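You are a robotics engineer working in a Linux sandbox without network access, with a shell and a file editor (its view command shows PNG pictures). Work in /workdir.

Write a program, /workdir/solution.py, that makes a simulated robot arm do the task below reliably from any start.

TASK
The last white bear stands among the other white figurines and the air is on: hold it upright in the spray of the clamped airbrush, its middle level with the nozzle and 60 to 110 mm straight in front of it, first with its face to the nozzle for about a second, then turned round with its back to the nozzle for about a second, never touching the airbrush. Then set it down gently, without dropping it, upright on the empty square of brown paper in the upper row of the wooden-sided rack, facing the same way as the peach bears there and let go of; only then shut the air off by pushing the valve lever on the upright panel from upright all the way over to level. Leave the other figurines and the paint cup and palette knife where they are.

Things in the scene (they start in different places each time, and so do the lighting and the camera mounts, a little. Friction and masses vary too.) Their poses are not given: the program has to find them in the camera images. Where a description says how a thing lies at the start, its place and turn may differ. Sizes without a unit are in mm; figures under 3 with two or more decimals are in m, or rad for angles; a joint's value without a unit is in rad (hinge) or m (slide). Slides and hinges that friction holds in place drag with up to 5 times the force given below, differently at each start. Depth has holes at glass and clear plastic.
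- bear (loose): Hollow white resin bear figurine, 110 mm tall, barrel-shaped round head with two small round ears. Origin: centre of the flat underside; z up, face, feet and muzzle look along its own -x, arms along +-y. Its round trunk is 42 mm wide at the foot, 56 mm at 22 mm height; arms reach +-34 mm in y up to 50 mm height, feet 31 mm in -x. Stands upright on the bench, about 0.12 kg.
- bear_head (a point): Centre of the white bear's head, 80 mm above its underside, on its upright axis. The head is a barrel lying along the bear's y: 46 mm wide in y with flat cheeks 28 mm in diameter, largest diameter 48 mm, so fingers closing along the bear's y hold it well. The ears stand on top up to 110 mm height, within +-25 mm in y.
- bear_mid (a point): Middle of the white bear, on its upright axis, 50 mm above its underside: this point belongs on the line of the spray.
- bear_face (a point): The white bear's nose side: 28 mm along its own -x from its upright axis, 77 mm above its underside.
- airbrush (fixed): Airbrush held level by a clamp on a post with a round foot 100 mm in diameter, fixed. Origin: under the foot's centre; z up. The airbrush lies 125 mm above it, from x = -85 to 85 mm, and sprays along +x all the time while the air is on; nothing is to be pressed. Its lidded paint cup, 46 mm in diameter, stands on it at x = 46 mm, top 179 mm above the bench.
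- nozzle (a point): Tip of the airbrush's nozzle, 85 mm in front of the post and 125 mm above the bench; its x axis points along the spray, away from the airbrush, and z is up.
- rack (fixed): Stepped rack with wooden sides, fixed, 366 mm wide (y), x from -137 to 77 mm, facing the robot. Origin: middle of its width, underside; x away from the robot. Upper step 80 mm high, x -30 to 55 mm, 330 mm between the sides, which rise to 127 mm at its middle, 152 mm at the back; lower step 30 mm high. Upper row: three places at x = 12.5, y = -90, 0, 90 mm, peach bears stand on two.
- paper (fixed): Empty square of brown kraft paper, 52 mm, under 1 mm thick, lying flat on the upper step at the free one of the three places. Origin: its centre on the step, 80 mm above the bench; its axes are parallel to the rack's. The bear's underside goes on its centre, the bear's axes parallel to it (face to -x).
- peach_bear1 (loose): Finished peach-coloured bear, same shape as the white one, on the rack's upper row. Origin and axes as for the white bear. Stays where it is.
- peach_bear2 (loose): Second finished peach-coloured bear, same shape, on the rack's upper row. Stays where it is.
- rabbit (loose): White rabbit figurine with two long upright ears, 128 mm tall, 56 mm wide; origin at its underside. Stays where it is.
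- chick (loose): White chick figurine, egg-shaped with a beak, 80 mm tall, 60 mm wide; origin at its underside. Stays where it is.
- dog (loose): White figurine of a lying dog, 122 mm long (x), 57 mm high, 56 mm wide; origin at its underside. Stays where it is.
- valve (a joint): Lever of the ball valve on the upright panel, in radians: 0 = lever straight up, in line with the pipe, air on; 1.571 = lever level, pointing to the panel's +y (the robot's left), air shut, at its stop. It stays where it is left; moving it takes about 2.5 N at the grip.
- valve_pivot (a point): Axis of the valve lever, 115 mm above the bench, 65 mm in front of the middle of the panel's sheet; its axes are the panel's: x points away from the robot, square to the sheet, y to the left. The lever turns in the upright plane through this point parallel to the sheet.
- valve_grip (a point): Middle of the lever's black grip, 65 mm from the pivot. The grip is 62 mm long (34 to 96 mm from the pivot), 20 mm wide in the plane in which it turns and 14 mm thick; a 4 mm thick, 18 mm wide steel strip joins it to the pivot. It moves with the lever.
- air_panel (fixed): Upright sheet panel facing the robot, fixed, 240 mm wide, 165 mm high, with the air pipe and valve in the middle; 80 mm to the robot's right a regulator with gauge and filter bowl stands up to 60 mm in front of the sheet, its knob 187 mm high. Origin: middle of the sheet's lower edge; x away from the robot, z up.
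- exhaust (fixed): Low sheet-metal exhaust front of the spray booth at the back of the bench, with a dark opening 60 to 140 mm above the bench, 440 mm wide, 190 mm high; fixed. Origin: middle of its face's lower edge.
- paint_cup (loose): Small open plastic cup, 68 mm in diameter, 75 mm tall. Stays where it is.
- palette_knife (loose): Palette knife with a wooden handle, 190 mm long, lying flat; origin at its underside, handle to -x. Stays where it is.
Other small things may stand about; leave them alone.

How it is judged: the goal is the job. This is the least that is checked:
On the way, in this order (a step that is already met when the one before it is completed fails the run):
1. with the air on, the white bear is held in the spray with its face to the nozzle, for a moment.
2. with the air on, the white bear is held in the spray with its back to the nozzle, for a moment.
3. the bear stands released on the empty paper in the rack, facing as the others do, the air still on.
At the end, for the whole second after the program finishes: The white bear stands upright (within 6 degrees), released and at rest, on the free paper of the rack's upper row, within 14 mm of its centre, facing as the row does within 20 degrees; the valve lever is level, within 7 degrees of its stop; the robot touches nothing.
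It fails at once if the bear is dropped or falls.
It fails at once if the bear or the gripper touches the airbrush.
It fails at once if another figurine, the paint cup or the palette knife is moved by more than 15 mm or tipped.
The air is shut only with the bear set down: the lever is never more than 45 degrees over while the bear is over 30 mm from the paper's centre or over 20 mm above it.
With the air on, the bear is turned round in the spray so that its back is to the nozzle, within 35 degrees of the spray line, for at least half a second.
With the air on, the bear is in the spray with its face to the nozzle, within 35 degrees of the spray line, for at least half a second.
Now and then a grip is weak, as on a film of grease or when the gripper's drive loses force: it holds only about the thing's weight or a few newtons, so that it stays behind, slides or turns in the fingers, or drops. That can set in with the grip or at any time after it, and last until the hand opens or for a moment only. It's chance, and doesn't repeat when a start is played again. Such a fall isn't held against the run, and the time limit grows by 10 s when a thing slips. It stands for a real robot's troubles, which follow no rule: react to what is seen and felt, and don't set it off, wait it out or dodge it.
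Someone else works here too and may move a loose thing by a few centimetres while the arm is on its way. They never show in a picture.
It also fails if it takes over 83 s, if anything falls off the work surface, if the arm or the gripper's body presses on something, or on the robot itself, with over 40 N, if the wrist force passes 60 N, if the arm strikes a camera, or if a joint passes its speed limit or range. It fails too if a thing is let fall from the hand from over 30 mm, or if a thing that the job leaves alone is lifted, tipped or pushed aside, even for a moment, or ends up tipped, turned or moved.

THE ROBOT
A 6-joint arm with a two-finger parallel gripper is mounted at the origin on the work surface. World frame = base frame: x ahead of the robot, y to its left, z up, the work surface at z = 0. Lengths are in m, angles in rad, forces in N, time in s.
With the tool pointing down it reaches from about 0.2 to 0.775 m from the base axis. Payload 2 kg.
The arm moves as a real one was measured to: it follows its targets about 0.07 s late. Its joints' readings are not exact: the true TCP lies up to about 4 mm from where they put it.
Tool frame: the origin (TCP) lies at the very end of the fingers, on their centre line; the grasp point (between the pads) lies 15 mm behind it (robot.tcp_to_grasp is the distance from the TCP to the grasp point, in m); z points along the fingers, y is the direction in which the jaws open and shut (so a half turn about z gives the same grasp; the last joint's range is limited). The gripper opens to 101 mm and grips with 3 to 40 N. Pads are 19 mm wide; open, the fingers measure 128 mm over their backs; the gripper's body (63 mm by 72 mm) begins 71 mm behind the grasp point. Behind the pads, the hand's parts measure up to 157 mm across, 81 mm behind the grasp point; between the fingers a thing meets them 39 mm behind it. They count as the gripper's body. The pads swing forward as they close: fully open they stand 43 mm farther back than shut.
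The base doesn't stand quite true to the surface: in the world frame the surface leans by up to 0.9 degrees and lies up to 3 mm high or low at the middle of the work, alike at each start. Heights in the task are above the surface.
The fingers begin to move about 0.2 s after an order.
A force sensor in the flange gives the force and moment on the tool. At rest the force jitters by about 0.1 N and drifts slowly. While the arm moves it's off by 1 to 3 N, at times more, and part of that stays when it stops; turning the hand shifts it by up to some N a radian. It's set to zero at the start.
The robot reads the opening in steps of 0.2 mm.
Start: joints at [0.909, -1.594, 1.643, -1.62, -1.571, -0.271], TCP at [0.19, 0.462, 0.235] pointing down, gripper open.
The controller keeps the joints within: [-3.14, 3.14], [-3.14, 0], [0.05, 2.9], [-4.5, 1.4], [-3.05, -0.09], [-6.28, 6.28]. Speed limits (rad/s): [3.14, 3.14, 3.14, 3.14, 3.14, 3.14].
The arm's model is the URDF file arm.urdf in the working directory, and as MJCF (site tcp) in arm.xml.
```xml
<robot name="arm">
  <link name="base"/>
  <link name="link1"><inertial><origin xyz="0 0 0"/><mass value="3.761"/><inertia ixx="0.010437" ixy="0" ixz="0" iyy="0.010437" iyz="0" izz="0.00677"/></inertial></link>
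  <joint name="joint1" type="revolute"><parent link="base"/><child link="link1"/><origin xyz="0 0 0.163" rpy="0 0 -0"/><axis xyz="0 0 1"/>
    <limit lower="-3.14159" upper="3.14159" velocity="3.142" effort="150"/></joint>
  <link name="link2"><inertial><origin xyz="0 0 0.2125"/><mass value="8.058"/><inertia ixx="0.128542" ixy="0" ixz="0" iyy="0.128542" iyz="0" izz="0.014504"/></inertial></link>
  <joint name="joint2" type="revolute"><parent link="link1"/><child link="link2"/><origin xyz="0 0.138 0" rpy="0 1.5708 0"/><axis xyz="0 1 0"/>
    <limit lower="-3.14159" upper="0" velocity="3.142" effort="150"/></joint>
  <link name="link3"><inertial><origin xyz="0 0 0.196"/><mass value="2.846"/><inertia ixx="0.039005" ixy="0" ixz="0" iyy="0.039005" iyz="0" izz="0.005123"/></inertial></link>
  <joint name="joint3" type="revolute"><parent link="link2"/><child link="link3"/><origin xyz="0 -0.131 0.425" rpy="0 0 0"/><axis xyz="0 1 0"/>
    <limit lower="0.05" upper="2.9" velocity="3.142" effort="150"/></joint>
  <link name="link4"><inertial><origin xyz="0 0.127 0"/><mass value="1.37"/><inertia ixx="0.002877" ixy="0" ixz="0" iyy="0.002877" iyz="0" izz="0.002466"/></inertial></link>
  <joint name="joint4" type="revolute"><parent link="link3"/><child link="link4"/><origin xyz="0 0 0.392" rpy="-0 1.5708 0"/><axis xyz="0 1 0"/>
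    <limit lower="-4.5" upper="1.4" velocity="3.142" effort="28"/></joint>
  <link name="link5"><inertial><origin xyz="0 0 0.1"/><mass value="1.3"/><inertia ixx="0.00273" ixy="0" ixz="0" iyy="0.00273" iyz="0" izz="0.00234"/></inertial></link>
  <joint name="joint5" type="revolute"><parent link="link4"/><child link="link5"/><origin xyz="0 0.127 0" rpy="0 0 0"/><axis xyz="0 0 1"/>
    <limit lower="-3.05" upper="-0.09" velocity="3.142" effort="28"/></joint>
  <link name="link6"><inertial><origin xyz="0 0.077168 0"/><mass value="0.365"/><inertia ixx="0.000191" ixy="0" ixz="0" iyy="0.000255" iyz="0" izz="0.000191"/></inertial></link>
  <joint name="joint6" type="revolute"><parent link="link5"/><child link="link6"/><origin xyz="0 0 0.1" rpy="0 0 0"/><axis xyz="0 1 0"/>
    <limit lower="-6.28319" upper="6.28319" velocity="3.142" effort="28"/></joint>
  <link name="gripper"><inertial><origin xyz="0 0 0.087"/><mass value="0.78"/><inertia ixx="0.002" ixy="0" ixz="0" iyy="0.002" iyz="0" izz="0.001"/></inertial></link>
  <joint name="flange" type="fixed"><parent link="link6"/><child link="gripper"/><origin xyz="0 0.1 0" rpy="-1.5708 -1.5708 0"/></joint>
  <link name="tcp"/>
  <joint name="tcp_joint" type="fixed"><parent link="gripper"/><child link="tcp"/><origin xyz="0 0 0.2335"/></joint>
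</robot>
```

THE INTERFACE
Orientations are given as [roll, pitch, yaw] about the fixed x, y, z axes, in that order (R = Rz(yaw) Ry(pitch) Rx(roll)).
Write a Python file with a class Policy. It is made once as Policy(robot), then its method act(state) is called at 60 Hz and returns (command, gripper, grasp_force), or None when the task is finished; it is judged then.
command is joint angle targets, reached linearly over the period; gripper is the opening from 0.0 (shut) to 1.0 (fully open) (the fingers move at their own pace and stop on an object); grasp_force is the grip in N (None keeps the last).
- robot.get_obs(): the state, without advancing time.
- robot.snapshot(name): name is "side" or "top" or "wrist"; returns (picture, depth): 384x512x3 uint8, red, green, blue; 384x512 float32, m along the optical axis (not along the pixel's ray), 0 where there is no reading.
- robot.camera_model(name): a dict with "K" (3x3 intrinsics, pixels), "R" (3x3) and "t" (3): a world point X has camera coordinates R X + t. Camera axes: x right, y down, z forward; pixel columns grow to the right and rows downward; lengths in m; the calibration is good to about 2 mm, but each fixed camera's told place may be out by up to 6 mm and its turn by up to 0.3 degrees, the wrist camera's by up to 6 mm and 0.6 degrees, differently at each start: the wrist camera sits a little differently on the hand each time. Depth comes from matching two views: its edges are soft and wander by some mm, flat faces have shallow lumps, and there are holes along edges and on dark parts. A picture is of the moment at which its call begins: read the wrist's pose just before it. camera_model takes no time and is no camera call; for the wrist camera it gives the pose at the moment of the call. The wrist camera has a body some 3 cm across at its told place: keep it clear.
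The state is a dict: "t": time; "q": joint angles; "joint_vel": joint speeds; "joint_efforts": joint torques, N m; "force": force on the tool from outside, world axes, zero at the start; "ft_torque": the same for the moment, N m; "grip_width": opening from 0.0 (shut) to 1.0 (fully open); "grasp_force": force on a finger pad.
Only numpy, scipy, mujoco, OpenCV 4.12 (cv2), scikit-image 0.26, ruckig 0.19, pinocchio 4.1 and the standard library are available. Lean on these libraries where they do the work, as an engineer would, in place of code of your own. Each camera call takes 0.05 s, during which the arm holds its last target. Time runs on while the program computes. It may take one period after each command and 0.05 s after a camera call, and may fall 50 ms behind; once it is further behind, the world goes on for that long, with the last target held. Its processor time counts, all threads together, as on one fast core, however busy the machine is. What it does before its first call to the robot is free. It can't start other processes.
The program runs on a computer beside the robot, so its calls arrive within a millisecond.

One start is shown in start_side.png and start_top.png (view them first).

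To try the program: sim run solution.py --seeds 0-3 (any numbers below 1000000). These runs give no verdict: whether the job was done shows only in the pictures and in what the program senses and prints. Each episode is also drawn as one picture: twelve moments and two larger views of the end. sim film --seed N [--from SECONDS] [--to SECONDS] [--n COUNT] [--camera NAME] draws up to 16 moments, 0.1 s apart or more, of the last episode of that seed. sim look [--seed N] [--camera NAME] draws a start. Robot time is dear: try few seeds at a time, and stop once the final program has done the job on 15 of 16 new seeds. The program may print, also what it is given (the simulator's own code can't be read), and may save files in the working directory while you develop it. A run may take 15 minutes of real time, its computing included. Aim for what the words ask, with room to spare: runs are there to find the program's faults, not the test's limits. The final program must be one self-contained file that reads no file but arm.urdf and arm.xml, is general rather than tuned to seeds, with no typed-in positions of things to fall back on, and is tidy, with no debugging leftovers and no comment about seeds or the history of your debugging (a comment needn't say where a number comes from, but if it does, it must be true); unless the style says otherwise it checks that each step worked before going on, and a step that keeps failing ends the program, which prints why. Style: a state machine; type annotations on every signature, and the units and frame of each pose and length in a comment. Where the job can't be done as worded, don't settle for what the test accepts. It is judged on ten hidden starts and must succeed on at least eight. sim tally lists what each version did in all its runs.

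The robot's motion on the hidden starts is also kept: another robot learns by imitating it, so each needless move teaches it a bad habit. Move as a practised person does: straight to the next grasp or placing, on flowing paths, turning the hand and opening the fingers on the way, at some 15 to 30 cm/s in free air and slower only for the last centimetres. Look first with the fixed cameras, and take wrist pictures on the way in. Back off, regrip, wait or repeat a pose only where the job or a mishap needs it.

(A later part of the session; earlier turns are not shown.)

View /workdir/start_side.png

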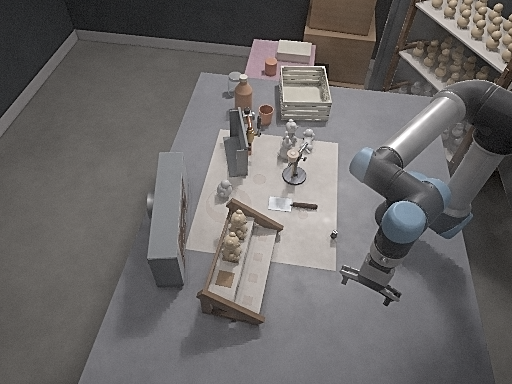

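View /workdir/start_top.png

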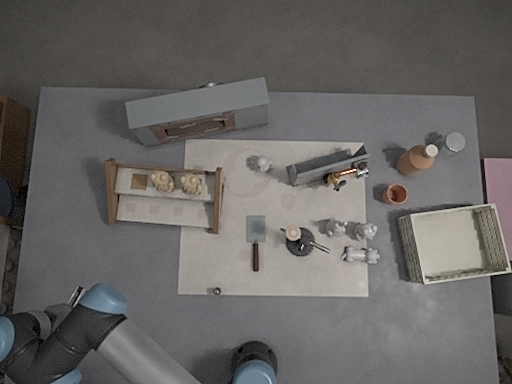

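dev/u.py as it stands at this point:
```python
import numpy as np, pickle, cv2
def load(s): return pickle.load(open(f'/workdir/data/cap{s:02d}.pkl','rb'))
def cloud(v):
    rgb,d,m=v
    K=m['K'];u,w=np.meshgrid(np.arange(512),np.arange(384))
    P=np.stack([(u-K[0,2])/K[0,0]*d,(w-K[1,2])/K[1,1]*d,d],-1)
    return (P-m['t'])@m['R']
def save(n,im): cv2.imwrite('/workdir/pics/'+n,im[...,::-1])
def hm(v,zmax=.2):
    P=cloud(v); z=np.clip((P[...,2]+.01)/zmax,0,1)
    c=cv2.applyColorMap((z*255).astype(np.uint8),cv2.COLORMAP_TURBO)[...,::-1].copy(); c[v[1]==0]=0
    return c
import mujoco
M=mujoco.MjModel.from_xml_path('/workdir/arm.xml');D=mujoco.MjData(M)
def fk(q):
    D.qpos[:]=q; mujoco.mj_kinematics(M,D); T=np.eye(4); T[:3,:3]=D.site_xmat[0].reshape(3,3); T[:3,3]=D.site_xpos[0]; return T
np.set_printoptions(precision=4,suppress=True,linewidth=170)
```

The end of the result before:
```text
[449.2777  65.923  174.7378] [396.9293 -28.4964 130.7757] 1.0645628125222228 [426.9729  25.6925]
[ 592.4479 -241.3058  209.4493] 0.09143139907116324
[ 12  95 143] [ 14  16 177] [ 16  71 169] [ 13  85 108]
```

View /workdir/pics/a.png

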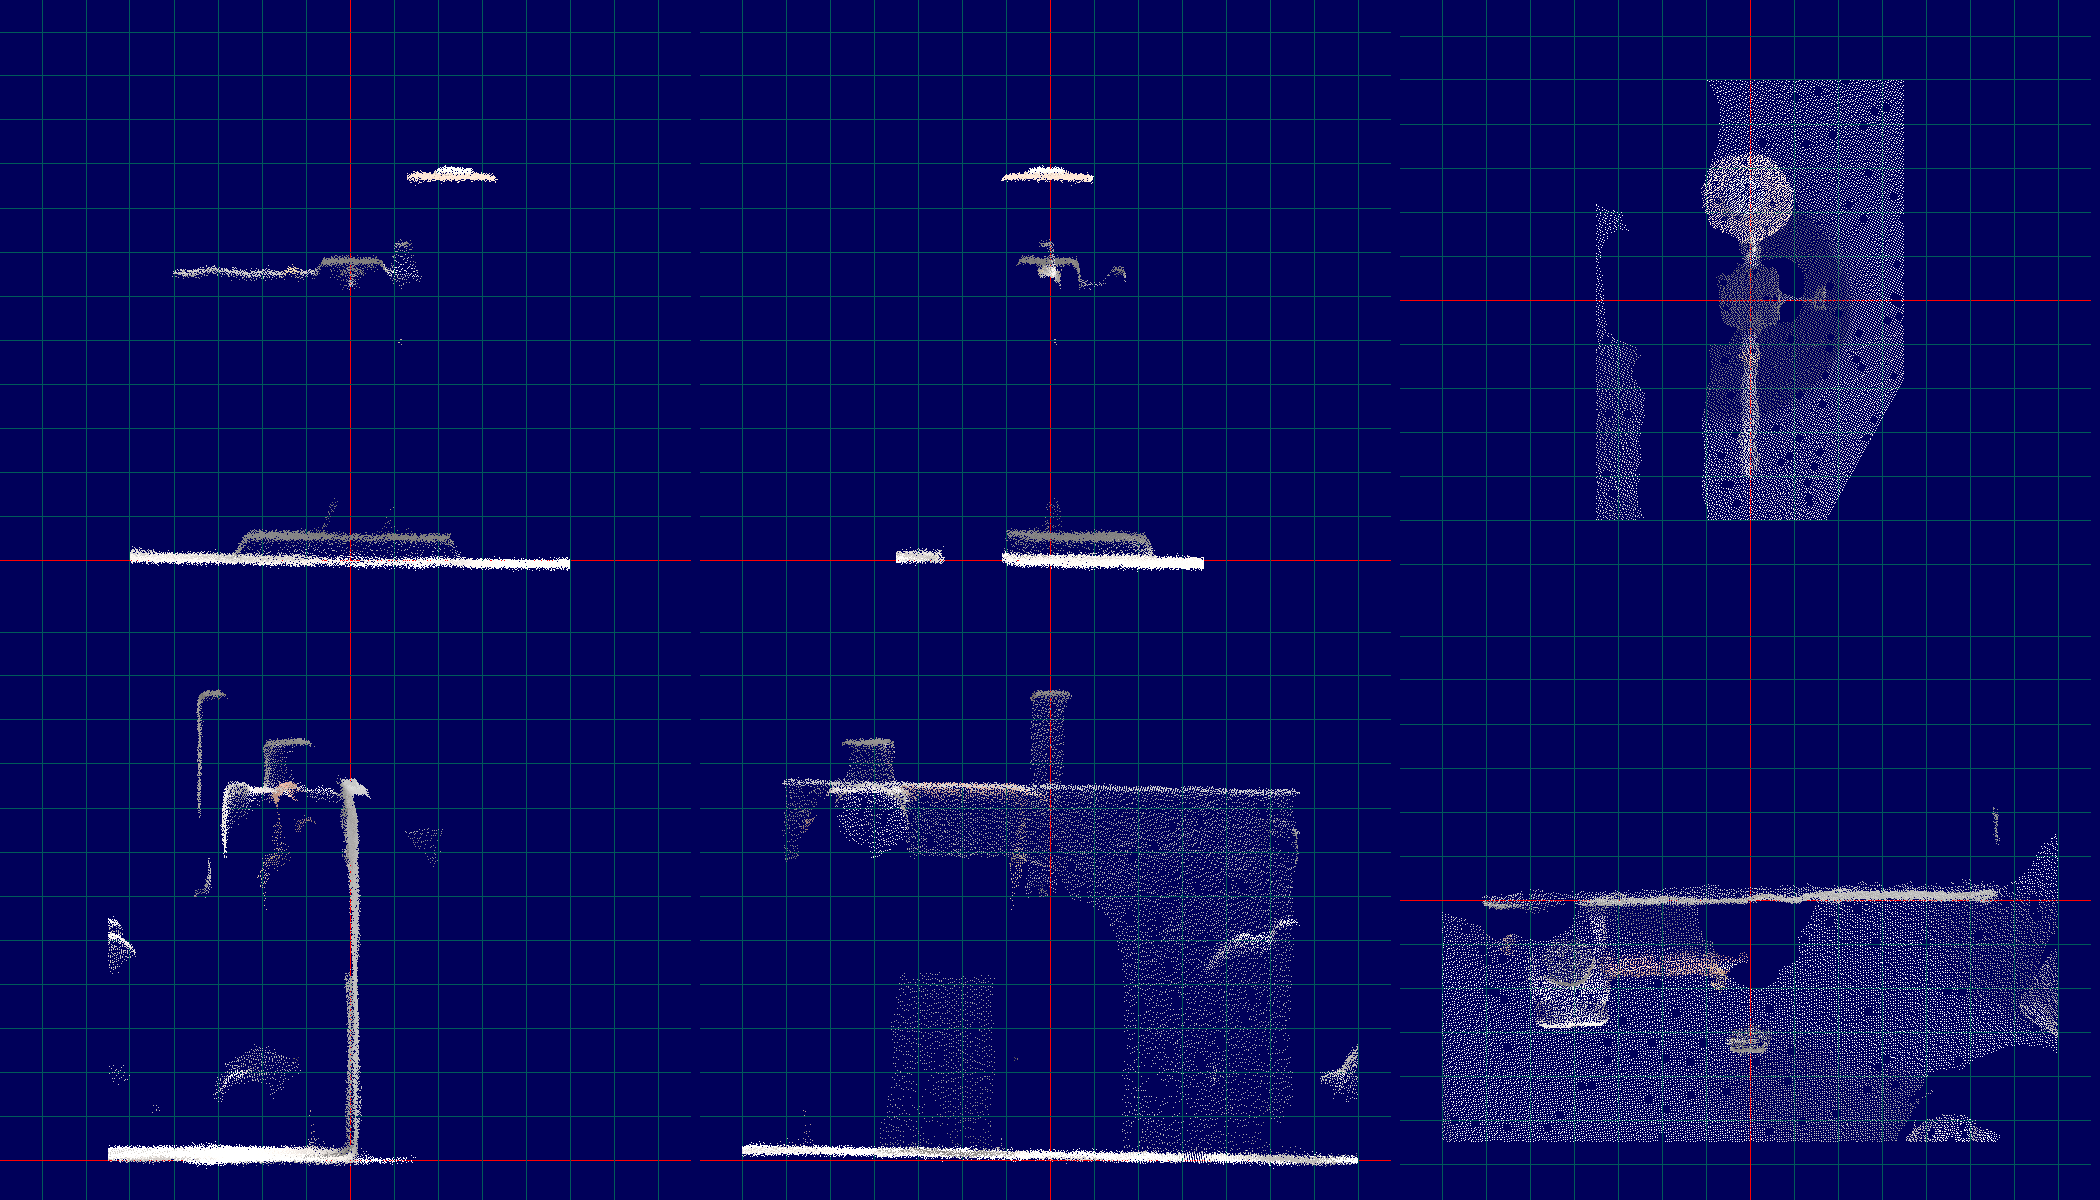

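```bash
cd /workdir; cat > solution.py <<'E'
"""Spray the white bear front and back, stand it in the rack, then shut the air off.

Conventions
  Lengths are in m, angles in rad, forces in N, times in s.
  World frame: the robot's base, x ahead, y to the left, z up.
  Frame: 4x4 matrix that takes a thing's own coordinates to the world's, unless said otherwise.
  Pose: [x, y, z, yaw, pitch] of the TCP in the world frame; at pitch 0 the fingers point down.
"""
from __future__ import annotations

from collections import deque
from collections.abc import Callable, Generator, Iterable
from enum import Enum, auto
from typing import Any

import cv2
import mujoco
import numpy as np
from scipy import ndimage
from scipy.spatial.transform import Rotation

Array = np.ndarray
Leg = tuple[Array, float]                        # pose to go to, speed in m/s
Block = tuple[float, float, float, float, float]  # x from, x to, y from, y to, top; own frame, m

DT = 1 / 60  # control period, s

# Hand (tool frame, m).
STROKE = 0.101                                    # widest opening
OPENING = 0.068                                   # opening that passes over the bear's head
FINGER_HALF = 0.0125                              # half the thickness of the shut fingers, along y
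FINGER_MARK = np.array([0.0095, 0.0, -0.0498])    # midway between the open fingertips' camera-side edges
GRIP_FORCE = 30.0                                 # N

# Bear (bear frame, m).
BEAR_TOP = 0.110
BEAR_MID = 0.050
GRASP_HEIGHT = 0.060                              # TCP height that puts the pads on the cheeks
HOVER_HEIGHT = 0.145                              # TCP height from which the hand comes straight down
HELD_WIDTHS = (0.038, 0.056)                      # openings that mean the head is between the pads

# Airbrush (airbrush frame, m).
NOZZLE = np.array([0.085, 0.0, 0.125])
LID = np.array([0.046, 0.0, 0.175])               # middle of the paint cup's lid
SPRAY_RANGES = (0.085, 0.080, 0.090, 0.075, 0.095, 0.070, 0.100)  # nozzle to bear, preferred first
SPRAY_TIME = 1.0                                  # s

# Rack (rack frame, m).
PLACES = [np.array([0.0125, y, 0.080]) for y in (-0.09, 0.0, 0.09)]
PAPER_SIDE = 0.052

# Valve (panel frame, m).
PIVOT = np.array([-0.065, 0.0, 0.115])
LEVER_LENGTH = 0.096
LEVER_HALF = 0.010                                # half the grip's width
PUSH_RADIUS = 0.072                               # from the pivot to where the fingertip pushes

# Motion.
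TRAVEL, NEAR, CREEP = 0.28, 0.11, 0.015           # m/s: free air, beside a thing, feeling for contact
TURN_RATE = 1.7                                   # rad/s
BLEND_TIME = 0.45                                 # s over which corners and speed changes are rounded
MAX_TRIES = 4

# The fixed things as seen from above; later blocks cover earlier ones.
RACK_BLOCKS: list[Block] = [
    (-0.125, -0.030, -0.165, 0.165, 0.030), (-0.030, 0.060, -0.165, 0.165, 0.080),
    *[(x0, x1, y, y + 0.018, top) for y in (-0.183, 0.165) for x0, x1, top in
      ((-0.137, -0.080, 0.070), (-0.080, -0.030, 0.098), (-0.030, 0.025, 0.127), (0.025, 0.077, 0.150))]]
AIRBRUSH_BLOCKS: list[Block] = [
    (-0.085, 0.085, -0.007, 0.007, 0.132), (-0.014, 0.014, -0.014, 0.014, 0.136),
    (0.025, 0.067, -0.020, 0.020, 0.179)]
PANEL_BLOCKS: list[Block] = [
    (-0.008, 0.010, -0.120, 0.120, 0.165), (-0.040, 0.0, -0.080, 0.010, 0.168),
    (-0.058, 0.0, -0.100, -0.062, 0.180), (-0.072, -0.040, -0.010, 0.010, 0.170),
    (-0.072, -0.058, -0.010, 0.010, 0.211)]


class State(Enum):
    SURVEY = auto()
    REACH = auto()
    GRASP = auto()
    SPRAY_FACE = auto()
    SPRAY_BACK = auto()
    CARRY = auto()
    SET_DOWN = auto()
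    RELEASE = auto()
    FIND_BEAR = auto()
    REACH_LEVER = auto()
    PUSH_LEVER = auto()
    DONE = auto()


Steps = Generator[None, None, Any]  # yields once per control period


class GiveUp(Exception):
    """A step cannot be done; the message says why."""


class BearLost(Exception):
    """The bear is no longer between the fingers."""


# ---------------------------------------------------------------- geometry

def wrap(angle: float) -> float:
    """The same angle within -pi..pi."""
    return (angle + np.pi) % (2 * np.pi) - np.pi


def frame(origin: Iterable[float], yaw: float = 0.0) -> Array:
    """Upright frame at origin (m), turned by yaw."""
    c, s = np.cos(yaw), np.sin(yaw)
    x, y, z = origin
    return np.array([[c, -s, 0, x], [s, c, 0, y], [0, 0, 1, z], [0, 0, 0, 1.0]])


def yaw_of(thing: Array) -> float:
    """Heading of a frame, read from its y axis so that pitch does not disturb it."""
    return float(np.arctan2(-thing[0, 1], thing[1, 1]))


def tilt_of(thing: Array) -> float:
    """Angle between a frame's z axis and the vertical."""
    return float(np.arccos(np.clip(thing[2, 2], -1, 1)))


def to_world(thing: Array, points: Array) -> Array:
    """Points (m) from a thing's frame to the world's."""
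    return points @ thing[:3, :3].T + thing[:3, 3]


def to_local(thing: Array, points: Array) -> Array:
    """Points (m) from the world frame to a thing's."""
    return (points - thing[:3, 3]) @ thing[:3, :3]


def within(points: Array, low: Iterable[float], high: Iterable[float]) -> Array:
    """Mask of the points in a box with the given corners (m, in the points' frame)."""
    return np.all((points > low) & (points < high), axis=-1)


def pose_of(tool: Array, near_yaw: float) -> Array:
    """Pose of a tool frame, with the yaw that lies nearest near_yaw."""
    yaw = near_yaw + wrap(yaw_of(tool) + np.pi - near_yaw)
    return np.r_[tool[:3, 3], yaw, -np.arcsin(np.clip(tool[2, 0], -1, 1))]


def raised(pose: Array, height: float) -> Array:
    """The pose moved up by height (m)."""
    return pose + [0, 0, height, 0, 0]


# ---------------------------------------------------------------- arm

class Arm:
    """Kinematics of the arm."""

    def __init__(self) -> None:
        self.model = mujoco.MjModel.from_xml_path("arm.xml")
        self.data = mujoco.MjData(self.model)

    def tool(self, q: Array) -> Array:
        """Tool frame at joint angles q."""
        self.data.qpos[:] = q
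        mujoco.mj_kinematics(self.model, self.data)
        tool = frame(self.data.site("tcp").xpos)
        tool[:3, :3] = self.data.site("tcp").xmat.reshape(3, 3)
        return tool

    def joints(self, pose: Array, q: Array) -> Array:
        """Joint angles near q that reach the pose."""
        turn = Rotation.from_euler("xyz", [np.pi, pose[4], pose[3]]).as_matrix()
        jacobian = np.zeros((6, 6))
        for _ in range(2):
            tool = self.tool(q)
            mujoco.mj_comPos(self.model, self.data)
            mujoco.mj_jacSite(self.model, self.data, jacobian[:3], jacobian[3:], 0)
            error = np.r_[pose[:3] - tool[:3, 3], Rotation.from_matrix(turn @ tool[:3, :3].T).as_rotvec()]
            q = q + np.linalg.solve(jacobian.T @ jacobian + 1e-5 * np.eye(6), jacobian.T @ error)
        return q


class Motion:
    """Flowing motion: a lead pose runs along straight legs and the command is its smoothed trail."""

    def __init__(self, pose: Array) -> None:
        self.weights = np.hanning(round(BLEND_TIME / DT) + 2)[1:-1]
        self.weights /= self.weights.sum()
        self.stop_at(pose)

    def stop_at(self, pose: Array) -> None:
        """Drop what is left of the path and hold the pose."""
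        self.legs: deque[Leg] = deque()
        self.lead = pose.copy()
        self.command = pose.copy()
        self.trail = np.tile(pose, (len(self.weights), 1))

    def follow(self, legs: Iterable[Leg]) -> None:
        """Replace what is left of the path."""
        self.legs = deque(legs)

    def step(self) -> Array:
        """Advance by one period and return the pose to command."""
        time = DT
        while self.legs and time > 0:
            goal, speed = self.legs[0]
            gap = goal - self.lead
            needed = max(np.linalg.norm(gap[:3]) / speed, np.abs(gap[3:]).max() / TURN_RATE)
            self.lead = self.legs.popleft()[0] if needed <= time else self.lead + gap * time / needed
            time -= needed
        self.trail = np.vstack([self.trail[1:], self.lead])
        self.command = self.weights @ self.trail
        return self.command

    def arrived(self, slack: float = 0.0005) -> bool:
        """Whether the command is within slack (m; ten times as much in rad) of the path's end."""
        return not self.legs and np.abs((self.command - self.lead) * [1, 1, 1, 0.1, 0.1]).max() < slack


# ---------------------------------------------------------------- pictures

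class View:
    """One colour and depth picture, with its camera's place in the world frame."""

    def __init__(self, robot: Any, name: str, shift: Array | float = 0.0) -> None:
        """shift (world frame, m) corrects the camera's told place."""
        model = robot.camera_model(name)
        self.rgb, self.depth = robot.snapshot(name)
        self.K, self.R = np.asarray(model["K"]), np.asarray(model["R"])
        self.origin = -self.R.T @ model["t"] + shift

    def cloud(self, stride: int, max_step: float) -> tuple[Array, Array]:
        """World points (m) and their colours, leaving out edges where depth jumps over max_step (m)."""
        step = cv2.morphologyEx(self.depth, cv2.MORPH_GRADIENT, np.ones((3, 3), np.uint8))
        good = (self.depth > 0) & (step < max_step)
        rows, cols = (stride * index for index in np.nonzero(good[::stride, ::stride]))
        rays = np.column_stack([cols, rows, np.ones(len(rows))]) @ (np.linalg.inv(self.K).T @ self.R)
        return rays * self.depth[rows, cols, None] + self.origin, self.rgb[rows, cols]

    def pixels(self, points: Array) -> Array:
        """Column and row at which world points (m) appear."""
        image = (points - self.origin) @ self.R.T @ self.K.T
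        return image[..., :2] / image[..., 2:]


def wrist_camera_error(view: View, tool: Array) -> Array:
    """Shift (tool frame, m) that puts the open fingertips in a wrist picture where they really are."""
    points = to_local(tool, view.cloud(1, 0.004)[0])
    marks = []
    for side in (1, -1):
        finger = points[within(points * [1, side, 1], (-0.02, 0.035, -0.07), (0.03, 0.075, -0.02))]
        if len(finger) < 100:
            raise GiveUp("the wrist camera does not see the fingers")
        face = finger[np.abs(finger[:, 0] - np.percentile(finger[:, 0], 75)) < 0.002]
        end = np.percentile(face[:, 2], 98)
        tip = face[face[:, 2] > end - 0.015]
        marks.append([np.median(tip[:, 0]), np.percentile(tip[:, 1], [5, 95]).mean(), end])
    return FINGER_MARK - np.mean(marks, axis=0)


class HeightMap:
    """Heights above the bench (m) on a world grid, from the top camera; rows run along x, columns along y."""

    CELL = 0.004                       # m
    CORNER = np.array([0.10, -0.75])   # world x, y of cell 0, 0
    SHAPE = (200, 375)

    def __init__(self, view: View) -> None:
        points, colours = view.cloud(1, np.inf)
        flat = points[::7][within(points[::7], (0.15, -0.6, -0.03), (0.8, 0.6, 0.03))]
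        design = np.column_stack([flat[:, :2], np.ones(len(flat))])
        plane = np.array([0, 0, np.median(flat[:, 2])])
        for band in (0.015, 0.008, 0.005):
            on = np.abs(design @ plane - flat[:, 2]) < band
            plane = np.linalg.lstsq(design[on], flat[on, 2], rcond=None)[0]
        points[:, 2] -= points[:, :2] @ plane[:2] + plane[2]

        # Only the arm stands taller than 0.25 m; it goes, with the blur along its outline.
        cols, rows = np.rint(view.pixels(points + np.outer(points[:, :2] @ plane[:2] + plane[2], [0, 0, 1]))).astype(int).T
        arm = np.zeros(view.depth.shape, np.uint8)
        arm[rows, cols] = points[:, 2] > 0.25
        keep = cv2.dilate(arm, np.ones((15, 15), np.uint8))[rows, cols] == 0
        keep &= within(self.cells(points), (-1, -1), self.SHAPE)
        points, colours = points[keep], colours[keep].astype(np.float32)

        index = tuple(self.cells(points).T)
        self.height = np.zeros(self.SHAPE, np.float32)
        np.maximum.at(self.height, index, points[:, 2].astype(np.float32))
        self.height = cv2.morphologyEx(self.height, cv2.MORPH_CLOSE, np.ones((2, 2), np.uint8), anchor=(0, 0)) \
            if False else ndimage.grey_closing(self.height, size=3)
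        self.white = points[np.ptp(colours, axis=1) < 0.16 * colours.max(axis=1)]  # x, y, height
        self.grid = np.stack(np.indices(self.SHAPE), axis=-1) * self.CELL + self.CORNER  # world x, y

    def cells(self, points: Array) -> Array:
        """Row and column of world points (m)."""
        return np.rint((points[..., :2] - self.CORNER) / self.CELL).astype(int)

    def read(self, layer: Array, points: Array) -> Array:
        """Values of a map-shaped layer at world points (m)."""
        cells = np.clip(self.cells(points), 0, np.array(self.SHAPE) - 1)
        return layer[cells[..., 0], cells[..., 1]]

    @staticmethod
    def draw(blocks: list[Block], thing: Array, grid: Array) -> Array:
        """Heights (m) of a thing's blocks over a grid of world x, y."""
        x, y = np.moveaxis((grid - thing[:2, 3]) @ thing[:2, :2], -1, 0)
        height = np.zeros(x.shape, np.float32)
        for x0, x1, y0, y1, top in blocks:
            height[(x >= x0) & (x <= x1) & (y >= y0) & (y <= y1)] = top
        return height

    def locate(self, name: str, blocks: list[Block], yaw_span: float) -> Array:
        """Frame at which the blocks match the map best, turned by at most yaw_span either way."""
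        border = 0.024  # m of the surroundings that count in the match
        extent = np.array(blocks)
        outline = [(extent[:, 0].min() - border, extent[:, 1].max() + border,
                    extent[:, 2].min() - border, extent[:, 3].max() + border, 1.0)]
        reach = np.abs(outline[0][:4]).reshape(2, 2).max(axis=1)

        def match(height: Array, cell: float, yaws: Array) -> tuple[float, float, Array]:
            half = int(np.hypot(*reach) / cell) + 1
            grid = (np.stack(np.indices((2 * half + 1,) * 2), axis=-1) - half) * cell
            padded = np.pad(height, half)
            best = (np.inf, 0.0, np.zeros(2))
            for yaw in yaws:
                model = cv2.GaussianBlur(self.draw(blocks, frame((0, 0, 0), yaw), grid), (0, 0), 0.004 / cell)
                mask = self.draw(outline, frame((0, 0, 0), yaw), grid)
                cost = (cv2.matchTemplate(padded ** 2, mask, cv2.TM_CCORR)
                        - 2 * cv2.matchTemplate(padded, model * mask, cv2.TM_CCORR)) / (model ** 2 * mask).sum() + 1
                low, _, (col, row), _ = cv2.minMaxLoc(cost)
                if low < best[0]:
                    best = (low, yaw, np.array([row, col]) * cell)
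            return best

        smooth = cv2.GaussianBlur(self.height, (0, 0), 1.0)
        _, yaw, spot = match(smooth[::2, ::2], 2 * self.CELL, np.arange(-yaw_span, yaw_span, 0.15))
        start = np.maximum((spot - np.hypot(*reach)) / self.CELL - 4, 0).astype(int)
        end = ((spot + np.hypot(*reach)) / self.CELL + 5).astype(int)
        misfit, yaw, spot = match(smooth[start[0]:end[0], start[1]:end[1]], self.CELL,
                                  yaw + np.linspace(-0.09, 0.09, 7))
        self.last = misfit
        if misfit > 0.7:
            raise GiveUp(f"the {name} is not in the top picture")
        return frame((*(self.CORNER + start * self.CELL + spot), 0), yaw)

    def add(self, blocks: list[Block], thing: Array) -> None:
        """Enter a known thing, whose thin parts the camera blurs away."""
        self.height = np.maximum(self.height, self.draw(blocks, thing, self.grid))

    def clear(self, centre: Array, radius: float) -> None:
        """Take out what stands, no taller than the bear, within radius (m) of a world point."""
        self.height[(np.linalg.norm(self.grid - centre[:2], axis=-1) < radius) & (self.height < 0.12)] = 0

    def tallest(self, radius: float) -> Array:
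        """Layer with the greatest height (m) within radius (m) of each cell."""
        size = 2 * round(radius / self.CELL) + 1
        return cv2.dilate(self.height, cv2.getStructuringElement(cv2.MORPH_ELLIPSE, (size, size)))

    def bear_spots(self) -> list[Array]:
        """World x, y (m) of free-standing white things, those with the most bear-like head first."""
        labels, count = ndimage.label(self.height > 0.068)
        owner = self.read(labels, self.white) * (self.white[:, 2] > 0.068)
        found = []
        for label, box in enumerate(ndimage.find_objects(labels), 1):
            head = self.white[owner == label]
            heights = self.height[box][labels[box] == label]
            if len(head) > 10 and len(heights) * self.CELL ** 2 < 0.005 and 0.08 < heights.max() < 0.135:
                found.append((-np.sum((head[:, 2] > 0.08) & (head[:, 2] < 0.115)), head[:, :2].mean(axis=0), len(head), heights.max()))
        self.found = sorted(found, key=lambda item: item[0])
        return [item[1] for item in self.found]
E
cd dev; cat > t1.py <<'E'
import sys,os,time;sys.path.insert(0,'/workdir');os.chdir('/workdir')
from u import *
import solution as S
cv2.setNumThreads(1)
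class R:
    def __init__(s,d): s.d=d
    def camera_model(s,n): return s.d[n][2]
    def snapshot(s,n): return s.d[n][:2]
ims=[]
for s in range(16):
    r=R(load(s));t=time.process_time();m=S.HeightMap(S.View(r,'top'));t1=time.process_time()
    im=cv2.applyColorMap((np.clip(m.height/.21,0,1)*255).astype(np.uint8),cv2.COLORMAP_TURBO)[...,::-1].copy();o=[]
    for n,b,y in(('rack',S.RACK_BLOCKS,.75),('ab',S.AIRBRUSH_BLOCKS,np.pi),('panel',S.PANEL_BLOCKS,.75)):
        try:T=m.locate(n,b,y)
        except S.GiveUp as e: print(e);continue
        o+=[np.r_[T[:2,3],S.yaw_of(T),m.last].round(3)]
        cv2.drawContours(im,cv2.findContours((m.draw(b,T,m.grid)>0).astype(np.uint8),0,1)[0],-1,(255,255,255))
    sp=m.bear_spots();t2=time.process_time()
    cv2.circle(im,m.cells(sp[0])[::-1].tolist(),10,(255,0,255))
    print(s,*o,round(t1-t,2),round(t2-t1,2),[(int(f[0]),f[2],round(float(f[3]),3)) for f in m.found],sp[0])
    ims.append(cv2.resize(im[::-1,::-1][10:-30,20:-30],None,fx=1.5,fy=1.5))
save('a.png',np.vstack([np.hstack(ims[i*4:i*4+4]) for i in range(4)]))
E
OMP_NUM_THREADS=1 python t1.py
```

View /workdir/pics/a.png

```text
0 [ 0.528  0.418 -0.03   0.227] [0.428 0.022 1.058 0.095] [ 0.66  -0.242  0.09   0.147] 2.06 0.21 [(-300, 316, 0.106), (-144, 180, 0.113), (-76, 103, 0.115), (-14, 45, 0.087)] [ 0.6808 -0.6708]
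1 [ 0.516  0.378 -0.06   0.221] [ 0.42  -0.19   0.878  0.18 ] [ 0.656 -0.286 -0.27   0.194] 0.24 0.19 [(-315, 319, 0.105), (-131, 155, 0.111), (-63, 88, 0.111), (-14, 40, 0.101)] [ 0.7473 -0.6342]
2 [ 0.588  0.318 -0.06   0.23 ] [ 0.412 -0.214  1.118  0.113] [ 0.668 -0.19   0.     0.11 ] 0.22 0.16 [(-348, 495, 0.106), (-286, 310, 0.102), (-139, 165, 0.109), (-93, 126, 0.109), (-28, 98, 0.088), (-11, 24, 0.083), (-3, 19, 0.089), (-2, 45, 0.083)] [ 0.384  -0.5077]
3 [ 0.552  0.434 -0.03   0.221] [ 0.408 -0.006  1.208  0.112] [ 0.644 -0.286  0.18   0.192] 0.08 0.21 [(-325, 479, 0.106), (-272, 294, 0.107), (-152, 173, 0.11), (-70, 92, 0.104), (-25, 63, 0.088), (-9, 64, 0.086)] [ 0.366  -0.5239]
4 [0.544 0.23  0.03  0.21 ] [ 0.472 -0.142  1.058  0.127] [ 0.672 -0.29   0.06   0.174] 0.09 0.22 [(-345, 515, 0.104), (-275, 290, 0.102), (-113, 142, 0.109), (-69, 96, 0.112), (-33, 67, 0.088)] [ 0.3541 -0.5219]
5 [ 0.544  0.314 -0.12   0.215] [ 0.392 -0.11   1.208  0.102] [ 0.636 -0.294 -0.06   0.14 ] 0.09 0.2 [(-334, 471, 0.107), (-317, 327, 0.104), (-128, 161, 0.11), (-102, 135, 0.107), (-5, 56, 0.086), (-3, 41, 0.081)] [ 0.3764 -0.5088]
6 [ 0.5    0.358 -0.03   0.23 ] [ 0.456 -0.126  0.968  0.166] [ 0.664 -0.338  0.     0.159] 0.08 0.17 [(-311, 328, 0.109), (-144, 167, 0.109), (-90, 122, 0.108), (-10, 32, 0.088), (-6, 16, 0.101), (-1, 45, 0.08)] [ 0.7362 -0.6517]
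7 [0.576 0.398 0.12  0.237] [ 0.46  -0.034  0.818  0.204] [ 0.676 -0.254  0.06   0.133] 0.17 0.2 [(-347, 504, 0.108), (-321, 339, 0.109), (-140, 166, 0.113), (-57, 75, 0.119), (-25, 71, 0.088), (-4, 41, 0.084), (-1, 21, 0.08)] [ 0.3793 -0.5136]
8 [0.52  0.402 0.03  0.233] [ 0.388 -0.134  1.058  0.105] [ 0.656 -0.29   0.3    0.173] 0.38 0.17 [(-320, 476, 0.105), (-296, 309, 0.108), (-133, 156, 0.111), (-74, 101, 0.11), (-6, 56, 0.084), (-5, 52, 0.084)] [ 0.3692 -0.5186]
9 [0.512 0.394 0.06  0.234] [ 0.464 -0.138  0.908  0.128] [ 0.676 -0.33   0.27   0.188] 0.08 0.21 [(-313, 335, 0.105), (-114, 145, 0.109), (-73, 105, 0.119), (-21, 43, 0.106)] [ 0.7462 -0.6679]
10 [0.516 0.358 0.06  0.208] [ 0.4   -0.19   0.938  0.152] [ 0.688 -0.226  0.18   0.145] 0.08 0.2 [(-327, 336, 0.11), (-118, 148, 0.111), (-70, 98, 0.12), (-21, 31, 0.119), (-19, 31, 0.108)] [ 0.7643 -0.6272]
11 [0.564 0.306 0.03  0.197] [ 0.384 -0.13   0.938  0.144] [ 0.64  -0.326 -0.24   0.133] 0.07 0.16 [(-294, 318, 0.104), (-152, 177, 0.109), (-91, 123, 0.109), (-22, 34, 0.105)] [ 0.7606 -0.6764]
12 [ 0.516  0.354 -0.06   0.188] [ 0.428 -0.122  0.908  0.156] [ 0.68  -0.286  0.03   0.154] 0.11 0.19 [(-152, 172, 0.113), (-101, 128, 0.109), (-9, 18, 0.104)] [ 0.5419 -0.2788]
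13 [0.504 0.37  0.03  0.199] [ 0.412 -0.114  0.998  0.149] [ 0.636 -0.326  0.09   0.153] 0.15 0.21 [(-295, 313, 0.104), (-128, 158, 0.112), (-68, 89, 0.106), (-6, 21, 0.1), (-1, 34, 0.082)] [ 0.7308 -0.6502]
14 [ 0.552  0.314 -0.03   0.196] [ 0.428 -0.174  1.148  0.114] [ 0.66  -0.282 -0.24   0.133] 0.07 0.17 [(-285, 300, 0.107), (-73, 107, 0.116), (-9, 14, 0.106)] [ 0.7046 -0.6668]
15 [0.556 0.234 0.09  0.226] [ 0.384 -0.154  1.028  0.124] [ 0.648 -0.322  0.03   0.158] 0.1 0.2 [(-263, 277, 0.106), (-118, 138, 0.111), (-91, 119, 0.103), (-26, 34, 0.12), (-14, 23, 0.086), (-6, 15, 0.084)] [ 0.7347 -0.6586]
```

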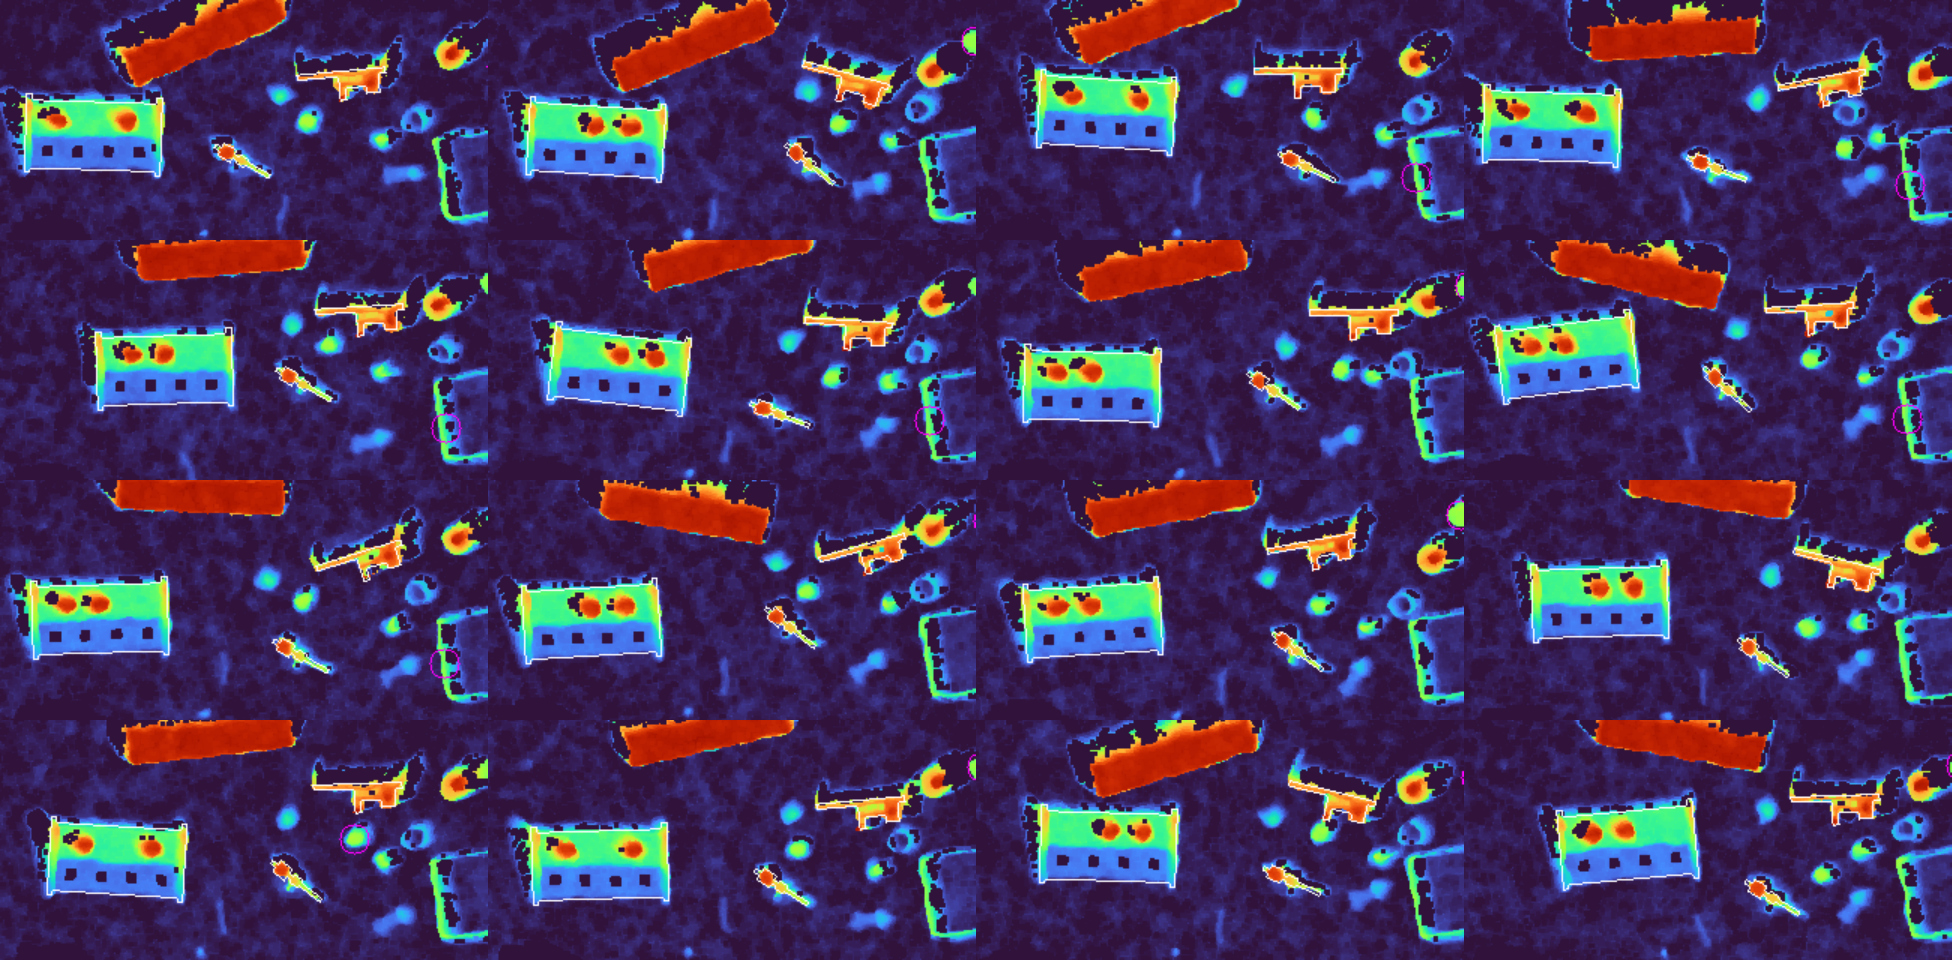

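```bash
cd /workdir; python - <<'E'
t=open('solution.py').read()
t=t[:t.index('    def bear_spots')]
t=t.replace("""        self.height = cv2.morphologyEx(self.height, cv2.MORPH_CLOSE, np.ones((2, 2), np.uint8), anchor=(0, 0)) \\
            if False else ndimage.grey_closing(self.height, size=3)
        self.white = points[np.ptp(colours, axis=1) < 0.16 * colours.max(axis=1)]  # x, y, height
""","""        self.height = ndimage.grey_closing(self.height, size=3)
""")
a=t.index("    def __init__(self, view: View) -> None:\n        points, colours = view.cloud(1, np.inf)");b=t.index("        index = tuple(self.cells")
t=t[:a]+'''    def __init__(self, points: Array) -> None:
        """points: world x, y and height above the bench (m)."""
        points = points[within(self.cells(points), (-1, -1), self.SHAPE)]
'''+t[b:]
t=t.replace("        self.last = misfit\n","").replace("misfit > 0.7","misfit > 0.55")
t=t.replace('''class HeightMap:''','''def bench_cloud(view: View) -> tuple[Array, Array]:
    """A fixed camera's points without the arm, as world x, y and height above the bench (m), and the white ones."""
    # Only the arm stands taller than 0.25 m; it goes, with the blur along its outline.
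    points, colours = view.cloud(1, np.inf)
    cols, rows = np.rint(view.pixels(points)).astype(int).T
    arm = np.zeros(view.depth.shape, np.uint8)
    arm[rows, cols] = points[:, 2] > 0.25
    keep = (cv2.dilate(arm, np.ones((15, 15), np.uint8))[rows, cols] == 0) & (points[:, 2] > -0.03)
    points, colours = points[keep], colours[keep]

    flat = points[::7][points[::7, 2] < 0.03]
    design = np.column_stack([flat[:, :2], np.ones(len(flat))])
    plane = np.array([0, 0, np.median(flat[:, 2])])
    for band in (0.015, 0.008, 0.005):
        on = np.abs(design @ plane - flat[:, 2]) < band
        plane = np.linalg.lstsq(design[on], flat[on, 2], rcond=None)[0]
    points[:, 2] -= points[:, :2] @ plane[:2] + plane[2]
    return points, points[is_white(colours) & (points[:, 2] > 0.015)]


def is_white(colours: Array) -> Array:
    """Mask of the colours that have next to no hue."""
    return np.ptp(colours, axis=-1) < 0.2 * colours.max(axis=-1)


class HeightMap:''')
t+='''    def peaks(self) -> Array:
        """World x, y (m) of the summits that are about as tall as the bear and within the arm's reach."""
        smooth = cv2.GaussianBlur(self.height, (0, 0), 1.5)
        summit = (smooth == ndimage.maximum_filter(smooth, 9)) & (smooth > 0.075) & (smooth < 0.125)
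        return self.grid[summit & (np.linalg.norm(self.grid, axis=-1) < REACH)]


class BearShape:
    """The bear's surface as a distance field, and its fit to point clouds."""

    # Ellipsoids in the bear frame, mirrored in y: centre and radii (mm), fitted to wrist-camera scans.
    PARTS = [((0, 0, 20), (27.5, 27.5, 37.8)),     # trunk
             ((0, 2.8, 80), (23.7, 24.3, 23.2)),   # head
             ((0, 14.9, 98.6), (10.5, 10.1, 10.6)),  # ears
             ((-20.2, 0, 75), (9.2, 8.1, 7.2)),    # muzzle
             ((-8, 24.7, 30), (12.5, 10.5, 19)),   # arms
             ((-20.3, 14, 9.3), (10.2, 9.9, 13.4)),  # feet
             ((27, 0, 15), (6.3, 7.5, 10))]        # tail
    CELL = 0.0015                                  # m
    CORNER = np.array([-0.060, -0.060, -0.024])    # bear frame, m
    SHAPE = (81, 81, 110)

    def __init__(self) -> None:
        grid = 1000 * (np.stack(np.indices(self.SHAPE), axis=-1) * self.CELL + self.CORNER) + 1e-3  # mm
        grid[..., 1] = np.abs(grid[..., 1])
        parts = []
        for centre, radii in self.PARTS:
            scaled = (grid - centre) / radii
            size = np.linalg.norm(scaled, axis=-1)
            parts.append(size * (size - 1) / np.linalg.norm(scaled / radii, axis=-1))
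        parts[1] = np.maximum(parts[1], grid[..., 1] - 23)  # flat cheeks
        self.distance = np.maximum(np.min(parts, axis=0), -grid[..., 2]) / 1000
        self.normal = np.stack(np.gradient(self.distance, self.CELL), axis=-1)

    def gaps(self, local: Array) -> tuple[Array, Array]:
        """Signed distances (m) from points in the bear frame to the surface, and the normals there."""
        cells = np.clip(np.rint((local - self.CORNER) / self.CELL).astype(int), 0, np.array(self.SHAPE) - 1)
        normal = self.normal[tuple(cells.T)]
        return self.distance[tuple(cells.T)] + np.sum(normal * (local - self.CORNER - cells * self.CELL), axis=1), normal

    def fit(self, points: Array, bear: Array, free: list[int], bands: Iterable[float]) -> Array:
        """Bear frame refined on the points (m), one robust Gauss-Newton step per band (m) of trust.

        free picks the motions allowed, from shifts along and turns about the bear's x, y, z (0 to 5).
        """
        centre = np.array([0, 0, 0.08])
        for band in bands:
            local = to_local(bear, points)
            gap, normal = self.gaps(local)
            jacobian = np.hstack([normal, np.cross(local - centre, normal) / 0.03])[:, free]
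            weighted = jacobian.T / (1 + (gap / band) ** 2) ** 2
            step = np.zeros(6)
            step[free] = np.linalg.solve(weighted @ jacobian + 0.3 * np.eye(len(free)), weighted @ gap)
            change = np.eye(4)
            change[:3, :3] = cv2.Rodrigues(step[3:] / 0.03)[0]
            change[:3, 3] = step[:3] + centre - change[:3, :3] @ centre
            bear = bear @ change
        return bear

    def share(self, points: Array, bear: Array, band: float) -> float:
        """Share of the points (m) that lie within about band (m) of the surface."""
        return float(np.mean(np.exp(-(self.gaps(to_local(bear, points))[0] / band) ** 4)))
'''
t=t.replace("GRIP_FORCE = 30.0                                 # N\n","GRIP_FORCE = 30.0                                 # N\nREACH = 0.775                                     # from the base axis, fingers down\n")
open('solution.py','w').write(t)
E
cd dev; cat > t1.py <<'E'
import sys,os,time;sys.path.insert(0,'/workdir');os.chdir('/workdir')
from u import *
import solution as S
cv2.setNumThreads(1)
class R:
    def __init__(s,d): s.d=d
    def camera_model(s,n): return s.d[n][2]
    def snapshot(s,n): return s.d[n][:2]
B=S.BearShape()
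for s in range(16):
    r=R(load(s));p,w=S.bench_cloud(S.View(r,'top'));m=S.HeightMap(p);_,w2=S.bench_cloud(S.View(r,'side'))
    o=[]
    for xy in m.peaks():
        f=[]
        for c in (w,w2):
            q=c[(np.linalg.norm(c[:,:2]-xy,axis=1)<.045)&(c[:,2]>.06)]
            if len(q)<20: f+=[0,0,0];continue
            T=B.fit(q,S.frame((*xy,0)),[0,1,2],[.008,.005,.004,.004,.004])
            f+=[round(B.share(q,T,.004),2),len(q),round(float(T[2,3])*1e3)]
        o.append((f,xy.round(2).tolist()))
    print(s);[print('    ',x) for x in sorted(o,reverse=True)[:4]]
E
OMP_NUM_THREADS=1 python t1.py
```

```text
0
     ([0.71, 199, 0, 0.65, 105, -4], [0.54, -0.15])
     ([0.59, 120, -2, 0.36, 52, 2], [0.49, -0.35])
     ([0.47, 56, 6, 0, 0, 0], [0.4, -0.03])
     ([0.4, 232, -1, 0.32, 140, -1], [0.31, -0.52])
1
     ([0.7, 104, -7, 0.4, 54, 9], [0.48, -0.41])
     ([0.69, 172, -1, 0.71, 87, -3], [0.53, -0.27])
     ([0.45, 177, 0, 0.23, 105, -4], [0.29, -0.52])
     ([0.38, 162, -2, 0.28, 101, 1], [0.47, -0.49])
2
     ([0.68, 179, -2, 0.58, 90, -8], [0.55, -0.23])
     ([0.59, 146, -5, 0.35, 65, 3], [0.5, -0.42])
     ([0.4, 144, 1, 0.53, 73, -5], [0.28, -0.53])
     ([0.36, 232, -1, 0.25, 141, 1], [0.46, -0.49])
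3
     ([0.79, 188, -1, 0.61, 76, -4], [0.46, -0.34])
     ([0.6, 113, -6, 0.34, 81, -3], [0.49, -0.44])
     ([0.4, 59, 1, 0, 0, 0], [0.39, -0.07])
     ([0.36, 211, -17, 0.25, 183, -10], [0.6, 0.43])
4
     ([0.67, 157, -2, 0.75, 91, -8], [0.58, -0.21])
     ([0.62, 111, -4, 0.54, 65, -5], [0.51, -0.35])
     ([0.4, 129, -8, 0.18, 291, 6], [0.59, 0.36])
     ([0.28, 200, -2, 0.33, 138, 2], [0.41, -0.5])
5
     ([0.7, 174, -3, 0.61, 114, -6], [0.49, -0.25])
     ([0.58, 159, -4, 0.39, 48, 4], [0.48, -0.4])
     ([0.42, 164, -5, 0.35, 106, 5], [0.48, -0.5])
     ([0.41, 73, 7, 0.81, 27, 8], [0.58, -0.13])
6
     ([0.75, 179, 0, 0.55, 75, -2], [0.52, -0.31])
     ([0.65, 140, -6, 0.38, 66, 6], [0.5, -0.39])
     ([0.4, 172, 1, 0.23, 116, 0], [0.29, -0.53])
     ([0.38, 276, -14, 0.3, 239, 11], [0.53, 0.24])
7
     ([0.72, 185, -3, 0.57, 82, -5], [0.54, -0.25])
     ([0.32, 160, -4, 0.43, 94, -6], [0.28, -0.53])
     ([0.31, 170, -3, 0.29, 117, 1], [0.48, -0.5])
     ([0.29, 253, -13, 0.21, 241, 1], [0.63, 0.29])
8
     ([0.66, 169, 0, 0.59, 102, -1], [0.54, -0.14])
     ([0.56, 112, -4, 0.23, 64, 4], [0.47, -0.38])
     ([0.41, 78, 8, 0.86, 22, 8], [0.59, -0.05])
     ([0.4, 74, 4, 0, 0, 0], [0.36, -0.19])
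9
     ([0.66, 166, -5, 0.59, 79, -5], [0.56, -0.18])
     ([0.51, 67, 7, 0, 0, 0], [0.42, -0.19])
     ([0.5, 151, -4, 0.3, 80, -4], [0.48, -0.49])
     ([0.47, 159, -3, 0.25, 90, 0], [0.29, -0.53])
10
     ([0.74, 159, -3, 0.64, 94, -1], [0.52, -0.24])
     ([0.45, 150, -4, 0.37, 117, -4], [0.47, -0.49])
     ([0.41, 160, -4, 0.28, 93, -1], [0.28, -0.53])
     ([0.39, 108, 2, 0.65, 46, -7], [0.46, -0.37])
11
     ([0.72, 201, -2, 0.58, 95, -1], [0.46, -0.25])
     ([0.6, 135, -4, 0.49, 66, -5], [0.48, -0.38])
     ([0.5, 169, -3, 0.3, 57, 1], [0.28, -0.52])
     ([0.45, 131, -2, 0.3, 120, 5], [0.47, -0.49])
12
     ([0.75, 182, 0, 0.36, 77, -2], [0.54, -0.28])
     ([0.67, 143, -3, 0.31, 62, 3], [0.48, -0.35])
     ([0.43, 207, 1, 0.25, 106, 4], [0.29, -0.51])
     ([0.3, 253, -19, 0.35, 172, -13], [0.56, 0.36])
13
     ([0.72, 170, -2, 0.71, 117, -1], [0.51, -0.16])
     ([0.6, 101, -5, 0.6, 58, -15], [0.46, -0.37])
     ([0.47, 86, 5, 0.36, 28, -2], [0.38, -0.17])
     ([0.35, 185, -3, 0.27, 113, -2], [0.46, -0.49])
14
     ([0.59, 259, -2, 0.33, 68, -7], [0.56, -0.25])
     ([0.58, 127, -2, 0.35, 64, 8], [0.49, -0.41])
     ([0.37, 132, -10, 0.21, 319, 3], [0.6, 0.36])
     ([0.32, 173, 0, 0.35, 101, 4], [0.29, -0.53])
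15
     ([0.71, 154, 0, 0.62, 93, -6], [0.44, -0.29])
     ([0.67, 136, -6, 0.53, 79, -5], [0.51, -0.39])
     ([0.41, 173, -2, 0.23, 76, 3], [0.48, -0.49])
     ([0.34, 152, -5, 0.48, 86, -6], [0.29, -0.53])
```

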